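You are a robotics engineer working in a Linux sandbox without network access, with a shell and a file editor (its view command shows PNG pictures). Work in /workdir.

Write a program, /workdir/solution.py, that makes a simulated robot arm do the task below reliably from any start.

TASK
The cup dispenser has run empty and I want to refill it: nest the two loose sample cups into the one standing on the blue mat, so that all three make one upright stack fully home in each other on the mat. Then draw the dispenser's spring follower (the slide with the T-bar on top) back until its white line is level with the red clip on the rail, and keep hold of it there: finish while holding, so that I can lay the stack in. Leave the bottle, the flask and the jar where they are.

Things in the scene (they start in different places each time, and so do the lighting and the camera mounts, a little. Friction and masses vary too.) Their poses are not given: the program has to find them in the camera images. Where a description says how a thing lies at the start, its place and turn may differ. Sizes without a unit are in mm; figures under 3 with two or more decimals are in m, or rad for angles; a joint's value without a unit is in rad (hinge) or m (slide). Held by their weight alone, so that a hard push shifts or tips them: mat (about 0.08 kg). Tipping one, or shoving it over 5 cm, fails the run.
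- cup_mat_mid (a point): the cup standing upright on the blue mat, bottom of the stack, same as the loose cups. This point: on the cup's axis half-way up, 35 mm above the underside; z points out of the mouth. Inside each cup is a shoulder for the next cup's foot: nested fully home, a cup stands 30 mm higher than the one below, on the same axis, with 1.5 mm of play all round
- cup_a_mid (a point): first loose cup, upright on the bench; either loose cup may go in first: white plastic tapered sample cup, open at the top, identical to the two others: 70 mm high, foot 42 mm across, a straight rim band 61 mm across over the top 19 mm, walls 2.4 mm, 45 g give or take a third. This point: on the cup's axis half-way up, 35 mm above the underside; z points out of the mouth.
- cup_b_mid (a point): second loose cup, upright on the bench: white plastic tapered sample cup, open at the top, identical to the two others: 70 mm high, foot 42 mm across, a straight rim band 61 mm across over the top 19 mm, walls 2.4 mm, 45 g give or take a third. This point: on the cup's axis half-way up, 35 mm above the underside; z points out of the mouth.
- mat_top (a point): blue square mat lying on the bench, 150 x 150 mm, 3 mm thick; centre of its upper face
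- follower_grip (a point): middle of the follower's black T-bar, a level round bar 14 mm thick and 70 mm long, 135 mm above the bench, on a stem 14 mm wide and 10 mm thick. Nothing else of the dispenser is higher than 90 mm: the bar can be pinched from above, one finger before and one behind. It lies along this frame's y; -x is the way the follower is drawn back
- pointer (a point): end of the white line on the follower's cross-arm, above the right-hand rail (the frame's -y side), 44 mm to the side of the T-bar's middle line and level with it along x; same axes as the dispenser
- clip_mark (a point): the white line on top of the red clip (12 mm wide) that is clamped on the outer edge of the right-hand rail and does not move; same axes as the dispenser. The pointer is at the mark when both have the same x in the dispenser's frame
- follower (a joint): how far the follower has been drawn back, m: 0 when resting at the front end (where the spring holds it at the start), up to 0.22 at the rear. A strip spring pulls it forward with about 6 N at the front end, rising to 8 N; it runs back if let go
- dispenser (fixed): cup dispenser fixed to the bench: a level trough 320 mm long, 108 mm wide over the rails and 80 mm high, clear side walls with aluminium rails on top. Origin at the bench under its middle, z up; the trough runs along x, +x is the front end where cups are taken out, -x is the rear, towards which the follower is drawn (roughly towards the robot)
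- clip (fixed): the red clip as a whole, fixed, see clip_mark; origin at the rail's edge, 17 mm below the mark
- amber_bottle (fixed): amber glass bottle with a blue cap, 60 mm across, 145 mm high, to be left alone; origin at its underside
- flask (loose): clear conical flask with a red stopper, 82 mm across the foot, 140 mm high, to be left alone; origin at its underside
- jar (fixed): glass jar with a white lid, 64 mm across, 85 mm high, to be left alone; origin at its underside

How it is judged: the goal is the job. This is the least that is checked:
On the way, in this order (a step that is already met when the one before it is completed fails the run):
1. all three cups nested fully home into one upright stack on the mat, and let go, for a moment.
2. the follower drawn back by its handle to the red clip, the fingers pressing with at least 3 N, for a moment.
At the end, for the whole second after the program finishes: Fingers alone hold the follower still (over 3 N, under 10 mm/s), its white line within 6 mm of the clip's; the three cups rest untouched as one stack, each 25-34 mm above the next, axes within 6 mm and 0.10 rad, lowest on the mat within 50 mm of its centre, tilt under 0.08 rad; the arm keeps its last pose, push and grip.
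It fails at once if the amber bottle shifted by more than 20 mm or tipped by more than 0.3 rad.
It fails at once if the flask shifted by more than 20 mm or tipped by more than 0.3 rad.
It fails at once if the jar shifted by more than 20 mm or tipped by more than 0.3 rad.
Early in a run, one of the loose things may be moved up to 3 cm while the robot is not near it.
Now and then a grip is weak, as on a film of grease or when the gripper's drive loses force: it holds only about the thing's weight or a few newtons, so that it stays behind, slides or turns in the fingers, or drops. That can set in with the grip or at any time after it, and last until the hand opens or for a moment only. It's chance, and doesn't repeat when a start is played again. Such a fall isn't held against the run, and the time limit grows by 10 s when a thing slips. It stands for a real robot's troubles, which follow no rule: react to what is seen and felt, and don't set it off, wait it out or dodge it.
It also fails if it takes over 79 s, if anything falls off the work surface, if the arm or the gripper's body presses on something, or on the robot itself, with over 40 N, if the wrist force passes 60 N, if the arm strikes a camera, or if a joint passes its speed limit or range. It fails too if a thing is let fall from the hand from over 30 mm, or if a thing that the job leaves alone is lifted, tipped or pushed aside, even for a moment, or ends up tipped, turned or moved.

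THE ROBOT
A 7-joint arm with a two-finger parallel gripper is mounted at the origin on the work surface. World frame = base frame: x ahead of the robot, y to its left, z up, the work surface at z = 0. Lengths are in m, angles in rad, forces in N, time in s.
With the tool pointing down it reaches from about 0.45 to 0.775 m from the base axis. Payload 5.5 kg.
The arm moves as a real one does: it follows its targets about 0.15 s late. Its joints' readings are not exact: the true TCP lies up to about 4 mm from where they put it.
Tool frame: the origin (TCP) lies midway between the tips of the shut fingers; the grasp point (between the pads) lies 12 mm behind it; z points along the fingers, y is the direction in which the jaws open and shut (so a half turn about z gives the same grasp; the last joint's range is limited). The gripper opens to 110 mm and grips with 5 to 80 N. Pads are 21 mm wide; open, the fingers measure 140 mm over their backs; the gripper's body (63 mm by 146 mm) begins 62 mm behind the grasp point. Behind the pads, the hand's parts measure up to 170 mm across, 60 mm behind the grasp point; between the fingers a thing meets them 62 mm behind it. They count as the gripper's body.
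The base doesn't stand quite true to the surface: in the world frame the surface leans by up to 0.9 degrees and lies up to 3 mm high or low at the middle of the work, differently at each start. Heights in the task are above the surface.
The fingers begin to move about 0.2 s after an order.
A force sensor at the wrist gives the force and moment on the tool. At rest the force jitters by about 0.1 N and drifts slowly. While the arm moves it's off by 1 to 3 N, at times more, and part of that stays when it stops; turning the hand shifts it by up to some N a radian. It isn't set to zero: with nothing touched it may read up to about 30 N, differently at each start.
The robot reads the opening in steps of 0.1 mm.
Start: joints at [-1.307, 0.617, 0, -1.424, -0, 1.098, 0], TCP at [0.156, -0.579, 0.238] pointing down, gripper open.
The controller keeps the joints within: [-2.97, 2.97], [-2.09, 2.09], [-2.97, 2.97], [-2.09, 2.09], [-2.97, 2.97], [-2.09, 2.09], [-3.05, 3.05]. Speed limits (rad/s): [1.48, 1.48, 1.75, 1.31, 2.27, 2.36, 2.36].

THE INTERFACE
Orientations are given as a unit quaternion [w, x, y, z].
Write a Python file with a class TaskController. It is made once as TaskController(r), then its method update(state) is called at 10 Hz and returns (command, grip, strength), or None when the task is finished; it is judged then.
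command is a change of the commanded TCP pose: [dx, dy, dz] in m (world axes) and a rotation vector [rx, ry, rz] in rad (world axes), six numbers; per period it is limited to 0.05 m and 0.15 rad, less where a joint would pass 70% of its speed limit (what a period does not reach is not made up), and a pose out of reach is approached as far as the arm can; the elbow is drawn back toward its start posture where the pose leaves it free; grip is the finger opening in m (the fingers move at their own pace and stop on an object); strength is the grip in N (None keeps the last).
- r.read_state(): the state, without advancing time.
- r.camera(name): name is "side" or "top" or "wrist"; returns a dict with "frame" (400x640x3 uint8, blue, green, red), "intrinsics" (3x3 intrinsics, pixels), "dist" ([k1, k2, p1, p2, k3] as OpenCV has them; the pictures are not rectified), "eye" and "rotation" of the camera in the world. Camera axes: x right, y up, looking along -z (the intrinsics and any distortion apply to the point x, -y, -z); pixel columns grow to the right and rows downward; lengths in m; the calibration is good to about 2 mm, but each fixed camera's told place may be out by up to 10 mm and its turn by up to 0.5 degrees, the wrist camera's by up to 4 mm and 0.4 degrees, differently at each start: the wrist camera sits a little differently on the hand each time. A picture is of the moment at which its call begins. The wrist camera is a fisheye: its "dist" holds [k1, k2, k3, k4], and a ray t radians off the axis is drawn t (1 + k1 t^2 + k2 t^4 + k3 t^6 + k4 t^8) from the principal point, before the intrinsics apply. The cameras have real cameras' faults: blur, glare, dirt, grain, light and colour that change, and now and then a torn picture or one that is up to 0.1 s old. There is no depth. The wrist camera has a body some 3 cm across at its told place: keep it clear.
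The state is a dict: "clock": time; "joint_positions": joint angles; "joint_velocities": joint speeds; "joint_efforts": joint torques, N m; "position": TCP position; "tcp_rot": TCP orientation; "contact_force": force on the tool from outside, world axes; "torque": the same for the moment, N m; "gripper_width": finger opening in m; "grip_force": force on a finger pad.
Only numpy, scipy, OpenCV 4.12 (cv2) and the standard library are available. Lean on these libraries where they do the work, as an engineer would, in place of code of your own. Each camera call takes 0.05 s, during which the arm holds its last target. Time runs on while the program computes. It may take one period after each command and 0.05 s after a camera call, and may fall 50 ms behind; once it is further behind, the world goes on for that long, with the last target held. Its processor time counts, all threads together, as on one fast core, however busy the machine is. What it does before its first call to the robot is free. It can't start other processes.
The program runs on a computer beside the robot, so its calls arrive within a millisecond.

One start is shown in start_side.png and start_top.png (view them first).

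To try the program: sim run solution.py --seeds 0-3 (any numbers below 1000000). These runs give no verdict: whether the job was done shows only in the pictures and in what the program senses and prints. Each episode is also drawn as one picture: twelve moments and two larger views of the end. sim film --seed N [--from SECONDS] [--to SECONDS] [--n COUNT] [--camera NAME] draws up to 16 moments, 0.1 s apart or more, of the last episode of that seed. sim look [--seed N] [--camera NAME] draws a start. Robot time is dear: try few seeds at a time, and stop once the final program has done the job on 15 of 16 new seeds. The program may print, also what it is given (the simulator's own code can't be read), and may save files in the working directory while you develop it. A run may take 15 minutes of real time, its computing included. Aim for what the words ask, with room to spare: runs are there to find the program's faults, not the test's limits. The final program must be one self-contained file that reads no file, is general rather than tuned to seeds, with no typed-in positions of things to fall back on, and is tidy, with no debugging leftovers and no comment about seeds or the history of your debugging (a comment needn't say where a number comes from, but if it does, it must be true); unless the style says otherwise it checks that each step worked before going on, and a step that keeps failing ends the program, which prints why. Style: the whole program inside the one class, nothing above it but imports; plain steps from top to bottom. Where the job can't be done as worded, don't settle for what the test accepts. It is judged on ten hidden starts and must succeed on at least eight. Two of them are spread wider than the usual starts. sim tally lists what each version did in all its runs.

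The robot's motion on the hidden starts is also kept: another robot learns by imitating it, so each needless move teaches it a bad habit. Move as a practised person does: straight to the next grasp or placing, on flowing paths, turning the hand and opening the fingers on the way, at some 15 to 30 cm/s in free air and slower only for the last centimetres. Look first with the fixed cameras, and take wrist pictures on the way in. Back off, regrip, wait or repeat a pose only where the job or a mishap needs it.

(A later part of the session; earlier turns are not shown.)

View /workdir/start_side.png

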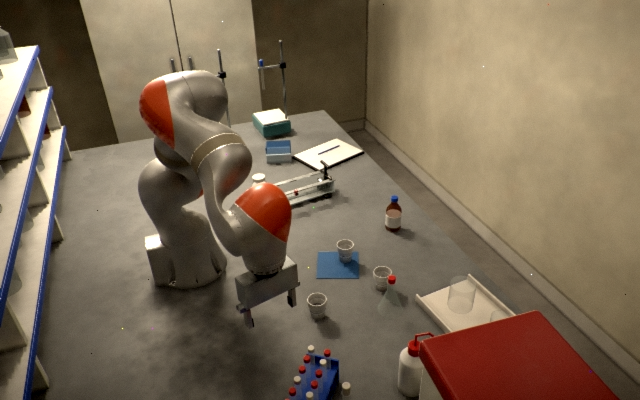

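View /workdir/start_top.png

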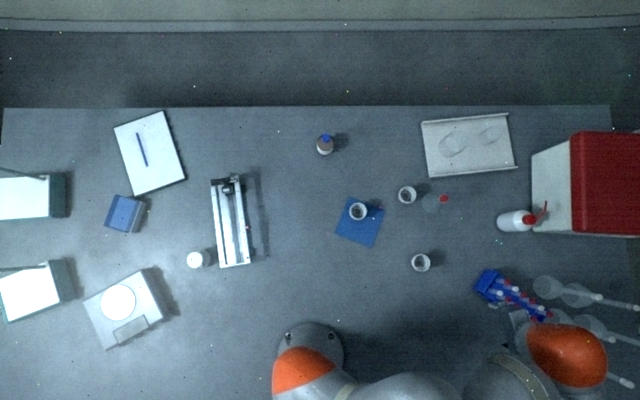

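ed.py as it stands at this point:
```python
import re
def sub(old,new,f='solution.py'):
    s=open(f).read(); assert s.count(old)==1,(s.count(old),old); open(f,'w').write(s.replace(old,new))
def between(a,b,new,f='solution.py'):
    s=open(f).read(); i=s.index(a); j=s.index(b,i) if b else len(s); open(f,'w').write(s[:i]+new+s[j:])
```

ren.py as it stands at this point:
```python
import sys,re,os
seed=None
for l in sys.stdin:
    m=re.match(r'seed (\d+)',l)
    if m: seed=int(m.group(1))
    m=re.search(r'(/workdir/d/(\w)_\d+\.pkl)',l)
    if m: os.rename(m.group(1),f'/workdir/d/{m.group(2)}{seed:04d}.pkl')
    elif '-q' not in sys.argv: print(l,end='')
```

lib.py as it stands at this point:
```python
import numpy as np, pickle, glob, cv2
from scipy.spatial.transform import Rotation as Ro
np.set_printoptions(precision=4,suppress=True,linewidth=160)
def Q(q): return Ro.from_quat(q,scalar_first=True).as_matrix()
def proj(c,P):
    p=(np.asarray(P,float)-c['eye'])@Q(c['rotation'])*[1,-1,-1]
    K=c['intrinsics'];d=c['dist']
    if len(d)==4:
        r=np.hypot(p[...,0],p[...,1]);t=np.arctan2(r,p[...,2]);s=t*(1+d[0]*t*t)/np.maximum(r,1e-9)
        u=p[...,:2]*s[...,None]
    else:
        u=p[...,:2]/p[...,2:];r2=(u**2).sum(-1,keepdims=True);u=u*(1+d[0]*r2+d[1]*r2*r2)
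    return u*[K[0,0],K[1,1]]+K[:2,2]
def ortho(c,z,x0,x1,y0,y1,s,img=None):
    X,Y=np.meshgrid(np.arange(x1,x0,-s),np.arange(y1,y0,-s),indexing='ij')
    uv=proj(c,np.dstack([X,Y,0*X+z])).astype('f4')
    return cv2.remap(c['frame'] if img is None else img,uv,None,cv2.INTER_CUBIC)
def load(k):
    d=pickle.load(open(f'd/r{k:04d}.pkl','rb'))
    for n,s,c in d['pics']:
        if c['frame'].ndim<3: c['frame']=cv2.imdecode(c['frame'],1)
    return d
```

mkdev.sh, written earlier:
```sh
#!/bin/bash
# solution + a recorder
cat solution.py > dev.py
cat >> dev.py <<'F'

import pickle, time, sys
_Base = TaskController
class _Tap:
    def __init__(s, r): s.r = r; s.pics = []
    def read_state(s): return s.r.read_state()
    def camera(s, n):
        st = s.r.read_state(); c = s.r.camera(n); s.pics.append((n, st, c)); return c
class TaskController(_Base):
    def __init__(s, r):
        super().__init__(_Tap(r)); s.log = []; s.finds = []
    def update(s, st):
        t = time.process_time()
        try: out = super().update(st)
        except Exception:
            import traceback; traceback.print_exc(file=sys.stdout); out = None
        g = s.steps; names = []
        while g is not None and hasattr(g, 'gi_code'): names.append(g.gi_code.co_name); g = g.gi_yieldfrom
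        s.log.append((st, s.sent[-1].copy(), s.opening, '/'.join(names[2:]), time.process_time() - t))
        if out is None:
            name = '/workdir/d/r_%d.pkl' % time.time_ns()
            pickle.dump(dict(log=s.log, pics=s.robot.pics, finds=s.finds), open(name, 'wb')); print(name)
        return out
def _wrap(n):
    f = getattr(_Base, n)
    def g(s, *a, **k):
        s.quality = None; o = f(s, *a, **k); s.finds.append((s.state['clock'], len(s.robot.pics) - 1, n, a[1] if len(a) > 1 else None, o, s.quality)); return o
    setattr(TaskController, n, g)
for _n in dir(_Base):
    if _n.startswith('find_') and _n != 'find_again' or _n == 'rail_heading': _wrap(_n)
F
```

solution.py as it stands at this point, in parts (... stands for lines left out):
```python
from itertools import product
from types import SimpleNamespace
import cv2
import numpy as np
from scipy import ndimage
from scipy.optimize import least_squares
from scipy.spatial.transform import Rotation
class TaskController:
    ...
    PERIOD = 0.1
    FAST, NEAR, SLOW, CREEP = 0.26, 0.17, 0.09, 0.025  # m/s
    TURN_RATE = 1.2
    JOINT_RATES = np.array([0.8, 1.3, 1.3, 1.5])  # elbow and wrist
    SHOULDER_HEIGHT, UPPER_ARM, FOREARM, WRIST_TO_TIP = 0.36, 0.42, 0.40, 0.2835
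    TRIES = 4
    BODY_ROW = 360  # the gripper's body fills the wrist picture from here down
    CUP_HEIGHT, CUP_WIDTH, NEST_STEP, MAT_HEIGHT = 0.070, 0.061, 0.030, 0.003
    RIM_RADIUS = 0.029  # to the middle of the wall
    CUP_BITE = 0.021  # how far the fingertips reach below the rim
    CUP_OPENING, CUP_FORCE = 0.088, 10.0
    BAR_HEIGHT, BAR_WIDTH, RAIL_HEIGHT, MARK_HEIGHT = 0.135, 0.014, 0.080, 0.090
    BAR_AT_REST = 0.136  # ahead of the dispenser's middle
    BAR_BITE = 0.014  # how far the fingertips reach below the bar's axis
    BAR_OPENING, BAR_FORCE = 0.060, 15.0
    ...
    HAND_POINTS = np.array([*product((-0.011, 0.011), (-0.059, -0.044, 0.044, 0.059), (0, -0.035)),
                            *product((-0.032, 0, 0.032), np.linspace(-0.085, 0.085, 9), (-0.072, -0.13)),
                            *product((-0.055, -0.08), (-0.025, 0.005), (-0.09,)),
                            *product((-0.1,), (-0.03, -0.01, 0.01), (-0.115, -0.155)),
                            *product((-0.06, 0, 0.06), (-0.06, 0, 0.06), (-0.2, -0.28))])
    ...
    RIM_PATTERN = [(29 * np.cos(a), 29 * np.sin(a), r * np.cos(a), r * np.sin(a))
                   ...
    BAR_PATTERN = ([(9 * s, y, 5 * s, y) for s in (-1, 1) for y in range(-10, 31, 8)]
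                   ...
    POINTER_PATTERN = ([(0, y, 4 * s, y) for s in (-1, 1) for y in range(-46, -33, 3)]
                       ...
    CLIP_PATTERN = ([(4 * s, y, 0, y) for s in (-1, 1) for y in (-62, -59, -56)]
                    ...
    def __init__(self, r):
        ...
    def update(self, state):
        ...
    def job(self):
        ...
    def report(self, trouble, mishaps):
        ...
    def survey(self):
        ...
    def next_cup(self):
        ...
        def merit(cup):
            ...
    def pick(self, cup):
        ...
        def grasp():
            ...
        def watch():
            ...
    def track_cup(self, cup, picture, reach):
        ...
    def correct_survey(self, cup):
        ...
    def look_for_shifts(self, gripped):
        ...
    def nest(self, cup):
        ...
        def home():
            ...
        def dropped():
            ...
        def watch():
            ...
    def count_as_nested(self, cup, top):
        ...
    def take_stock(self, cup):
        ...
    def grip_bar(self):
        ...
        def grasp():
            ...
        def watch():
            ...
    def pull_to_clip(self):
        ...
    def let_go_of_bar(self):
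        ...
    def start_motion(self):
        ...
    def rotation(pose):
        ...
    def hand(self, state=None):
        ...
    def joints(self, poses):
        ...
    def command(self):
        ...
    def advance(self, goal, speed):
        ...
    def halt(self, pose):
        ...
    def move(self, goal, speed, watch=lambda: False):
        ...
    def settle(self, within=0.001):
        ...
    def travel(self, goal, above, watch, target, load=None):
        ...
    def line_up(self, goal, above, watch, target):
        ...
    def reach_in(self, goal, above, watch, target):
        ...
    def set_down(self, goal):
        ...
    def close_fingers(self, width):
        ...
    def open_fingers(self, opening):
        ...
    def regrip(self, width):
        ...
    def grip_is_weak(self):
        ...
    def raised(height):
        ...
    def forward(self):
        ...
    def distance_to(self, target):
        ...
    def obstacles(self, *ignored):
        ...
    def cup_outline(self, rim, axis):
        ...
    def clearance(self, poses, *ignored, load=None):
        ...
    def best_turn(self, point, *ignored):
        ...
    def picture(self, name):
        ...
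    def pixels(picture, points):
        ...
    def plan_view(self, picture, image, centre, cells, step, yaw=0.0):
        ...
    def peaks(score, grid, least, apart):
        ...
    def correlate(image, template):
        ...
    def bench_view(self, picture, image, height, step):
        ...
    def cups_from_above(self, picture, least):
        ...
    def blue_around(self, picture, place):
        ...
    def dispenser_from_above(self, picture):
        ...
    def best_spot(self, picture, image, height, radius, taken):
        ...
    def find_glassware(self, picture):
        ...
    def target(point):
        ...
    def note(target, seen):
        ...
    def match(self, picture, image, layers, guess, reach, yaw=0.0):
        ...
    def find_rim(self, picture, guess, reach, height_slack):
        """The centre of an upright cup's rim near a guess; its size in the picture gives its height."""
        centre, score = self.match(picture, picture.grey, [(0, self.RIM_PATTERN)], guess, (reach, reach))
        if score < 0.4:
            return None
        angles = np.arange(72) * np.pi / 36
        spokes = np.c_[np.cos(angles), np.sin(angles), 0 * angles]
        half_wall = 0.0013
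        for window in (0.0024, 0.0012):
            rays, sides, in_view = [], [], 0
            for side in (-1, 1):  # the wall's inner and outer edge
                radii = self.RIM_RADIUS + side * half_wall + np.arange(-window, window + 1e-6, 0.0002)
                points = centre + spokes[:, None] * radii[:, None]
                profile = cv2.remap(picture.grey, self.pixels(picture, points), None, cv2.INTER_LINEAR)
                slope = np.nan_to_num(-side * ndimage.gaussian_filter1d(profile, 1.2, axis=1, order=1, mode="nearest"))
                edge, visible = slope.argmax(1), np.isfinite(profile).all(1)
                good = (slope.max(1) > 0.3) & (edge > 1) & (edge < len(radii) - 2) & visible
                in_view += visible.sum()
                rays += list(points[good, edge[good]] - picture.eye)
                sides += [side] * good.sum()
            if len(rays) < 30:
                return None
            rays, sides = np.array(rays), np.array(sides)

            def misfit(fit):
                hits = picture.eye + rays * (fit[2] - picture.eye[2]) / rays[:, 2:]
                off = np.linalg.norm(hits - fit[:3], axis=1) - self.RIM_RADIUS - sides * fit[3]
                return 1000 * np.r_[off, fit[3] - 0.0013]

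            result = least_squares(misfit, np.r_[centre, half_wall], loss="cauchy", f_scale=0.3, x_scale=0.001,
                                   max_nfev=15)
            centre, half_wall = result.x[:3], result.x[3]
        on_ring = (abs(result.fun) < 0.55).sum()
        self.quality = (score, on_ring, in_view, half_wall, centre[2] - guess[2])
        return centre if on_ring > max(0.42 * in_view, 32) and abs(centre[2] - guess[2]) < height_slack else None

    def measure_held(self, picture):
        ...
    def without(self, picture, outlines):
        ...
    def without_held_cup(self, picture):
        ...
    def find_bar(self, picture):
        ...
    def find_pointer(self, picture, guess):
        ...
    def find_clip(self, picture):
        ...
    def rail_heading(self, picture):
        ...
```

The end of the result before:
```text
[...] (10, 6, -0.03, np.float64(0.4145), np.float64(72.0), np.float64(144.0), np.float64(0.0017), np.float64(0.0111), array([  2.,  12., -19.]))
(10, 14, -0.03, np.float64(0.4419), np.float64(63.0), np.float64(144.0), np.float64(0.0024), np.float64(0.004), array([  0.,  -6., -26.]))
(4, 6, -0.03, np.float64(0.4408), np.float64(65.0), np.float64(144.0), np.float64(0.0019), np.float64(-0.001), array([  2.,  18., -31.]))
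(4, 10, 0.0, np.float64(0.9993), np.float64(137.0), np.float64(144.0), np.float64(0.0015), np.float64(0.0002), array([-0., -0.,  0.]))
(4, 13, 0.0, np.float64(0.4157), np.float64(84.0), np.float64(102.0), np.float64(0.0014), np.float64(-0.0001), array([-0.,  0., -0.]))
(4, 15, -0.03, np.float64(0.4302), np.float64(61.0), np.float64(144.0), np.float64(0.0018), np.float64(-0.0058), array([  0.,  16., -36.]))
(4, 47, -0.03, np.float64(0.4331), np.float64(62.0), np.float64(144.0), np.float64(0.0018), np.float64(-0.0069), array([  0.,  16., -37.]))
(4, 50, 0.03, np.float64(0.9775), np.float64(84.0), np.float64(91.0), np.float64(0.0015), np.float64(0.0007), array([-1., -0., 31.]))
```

```bash
cd /workdir; python3 - <<'E'
from ed import *
sub("        return centre if on_ring > max(0.42 * in_view, 32) and abs(centre[2] - guess[2]) < height_slack else None","        convincing = on_ring > 32 and score + on_ring / in_view > 1.02\n        return centre if convincing and abs(centre[2] - guess[2]) < height_slack else None")
E
./mkdev.sh; sim run dev.py --seeds 5,8,9 | python3 ren.py | grep -v drawn
cat > mkdrop.sh <<'F'
./mkdev.sh; cp dev.py drop.py; cat >> drop.py <<'E'
_T=TaskController
class TaskController(_T):
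    n=0
    def update(s,st):
        if not s.n: s.when=int(abs(st['contact_force'][0])*1000)%6+6
        o=super().update(st)
        if s.log[-1][3].startswith('nest') or s.n: s.n+=1
        if o and s.when<s.n<=s.when+2: return o[0],.07,o[2]
        return o
E
F
sed -i "s/names\[2:\]/names[1:]/" mkdev.sh; bash mkdrop.sh; sim run drop.py --seeds 12-19 | python3 ren.py | grep -v drawn
python3 -c "
from lib import *
rows=[]
for k in range(12,20):
    p=load(k)['pics'];rows+=[p[i][2]['frame'] for i in (-2,-1)]
cv2.imwrite('m.png',np.vstack([np.hstack(rows[i:i+2]) for i in range(0,8,2)]));cv2.imwrite('m2.png',np.vstack([np.hstack(rows[i:i+2]) for i in range(8,16,2)]))"; mkdir -p keep; cp d/r001[2-9].pkl keep/
```

View /workdir/m.png

View /workdir/m2.png

```text
seed 5: ran (20.81 s, 0.21 s of it while the program computed)
  peaks (forces smoothed over 0.04 s; joint_speed as a share of its limit): {'wrist_N': 17.93, 'joint_speed': 0.44}
  printed:
    seat [ 2.00e-01 -2.00e-01 -6.00e-01 -2.14e+01  5.45e+02 -1.26e+01  7.19e+01]
    top [ 0.54478955 -0.01275538  0.10207452]
    seat [ 3.800e+00 -2.500e+00  2.000e-01 -2.390e+01  5.448e+02 -1.180e+01
      1.013e+02]
    top [ 0.54392775 -0.01083534  0.13265808]
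    gap 3.551622838000121e-05 -0.172
    Done: the cups are stacked and the follower is held at the clip.
seed 8: ran (21.5 s, 0.2 s of it while the program computed)
  peaks (forces smoothed over 0.04 s; joint_speed as a share of its limit): {'wrist_N': 20.33, 'joint_speed': 0.61}
  printed:
    seat [ 2.000e-01 -2.000e-01  1.300e+00 -2.090e+01  4.107e+02 -2.395e+02
      7.560e+01]
    top [ 0.41070173 -0.2392416   0.10633543]
    seat [-1.900e+00 -2.000e-01  1.100e+00 -2.100e+01  4.107e+02 -2.393e+02
      1.063e+02]
    top [ 0.41092245 -0.23925911  0.13550315]
    gap -0.001886605553505015 -0.1460000000000001
    Done: the cups are stacked and the follower is held at the clip.
seed 9: ran (20.76 s, 0.21 s of it while the program computed)
  peaks (forces smoothed over 0.04 s; joint_speed as a share of its limit): {'wrist_N': 20.95, 'joint_speed': 0.56}
  printed:
    seat [  -2.1    0.8   -0.9  -20.7  469.5 -242.1   76.8]
    top [ 0.46943319 -0.24231412  0.10599898]
    seat [ 3.000e-01  5.000e-01 -1.400e+00 -2.020e+01  4.690e+02 -2.420e+02
      1.053e+02]
    top [ 0.46869656 -0.24198675  0.13670037]
    gap 0.0010355464450025316 -0.149
    Done: the cups are stacked and the follower is held at the clip.
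3 run
seed 12: ran (9.25 s)
  peaks (forces smoothed over 0.04 s; joint_speed as a share of its limit): {'wrist_N': 2.65, 'joint_speed': 0.32}
  printed:
    5.8 s: the cup slipped out of the fingers.
    Stopped: probe.
seed 13: ran (8.65 s)
  peaks (forces smoothed over 0.04 s; joint_speed as a share of its limit): {'wrist_N': 2.65, 'joint_speed': 0.39}
  printed:
    5.2 s: the cup slipped out of the fingers.
    Stopped: probe.
seed 14: ran (20.65 s)
  peaks (forces smoothed over 0.04 s; joint_speed as a share of its limit): {'wrist_N': 23.22, 'joint_speed': 0.56}
  printed:
    3.7 s: the grip is weak; setting the cup back to grip again.
    seat [ 2.000e-01 -3.000e-01 -7.000e-01 -2.180e+01  4.864e+02 -5.060e+01
      7.450e+01]
    top [ 0.48612469 -0.05053758  0.10503762]
    seat [-2.200e+00 -4.000e-01 -7.000e-01 -1.620e+01  4.865e+02 -5.050e+01
      1.063e+02]
    top [ 0.48585659 -0.04961492  0.13401395]
    gap 0.0003152028531480538 -0.15099999999999994
    Done: the cups are stacked and the follower is held at the clip.
seed 15: ran (8.11 s, 0.06 s of it while the program computed)
  peaks (forces smoothed over 0.04 s; joint_speed as a share of its limit): {'wrist_N': 2.68, 'joint_speed': 0.39}
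  printed:
    4.5 s: the cup slipped out of the fingers.
    Stopped: probe.
seed 16: ran (8.72 s, 0.12 s of it while the program computed)
  peaks (forces smoothed over 0.04 s; joint_speed as a share of its limit): {'wrist_N': 2.66, 'joint_speed': 0.51}
  printed:
    5.3 s: the cup slipped out of the fingers.
    Stopped: probe.
seed 17: ran (7.97 s, 0.12 s of it while the program computed)
  peaks (forces smoothed over 0.04 s; joint_speed as a share of its limit): {'wrist_N': 2.73, 'joint_speed': 0.45}
  printed:
    4.4 s: the cup slipped out of the fingers.
    Stopped: probe.
seed 18: ran (8.95 s, 0.2 s of it while the program computed)
  peaks (forces smoothed over 0.04 s; joint_speed as a share of its limit): {'wrist_N': 2.67, 'joint_speed': 0.4}
  printed:
    5.5 s: the cup slipped out of the fingers.
    Stopped: probe.
seed 19: ran (8.35 s)
  peaks (forces smoothed over 0.04 s; joint_speed as a share of its limit): {'wrist_N': 2.68, 'joint_speed': 0.32}
  printed:
    5.0 s: the cup slipped out of the fingers.
    Stopped: probe.
8 run
```

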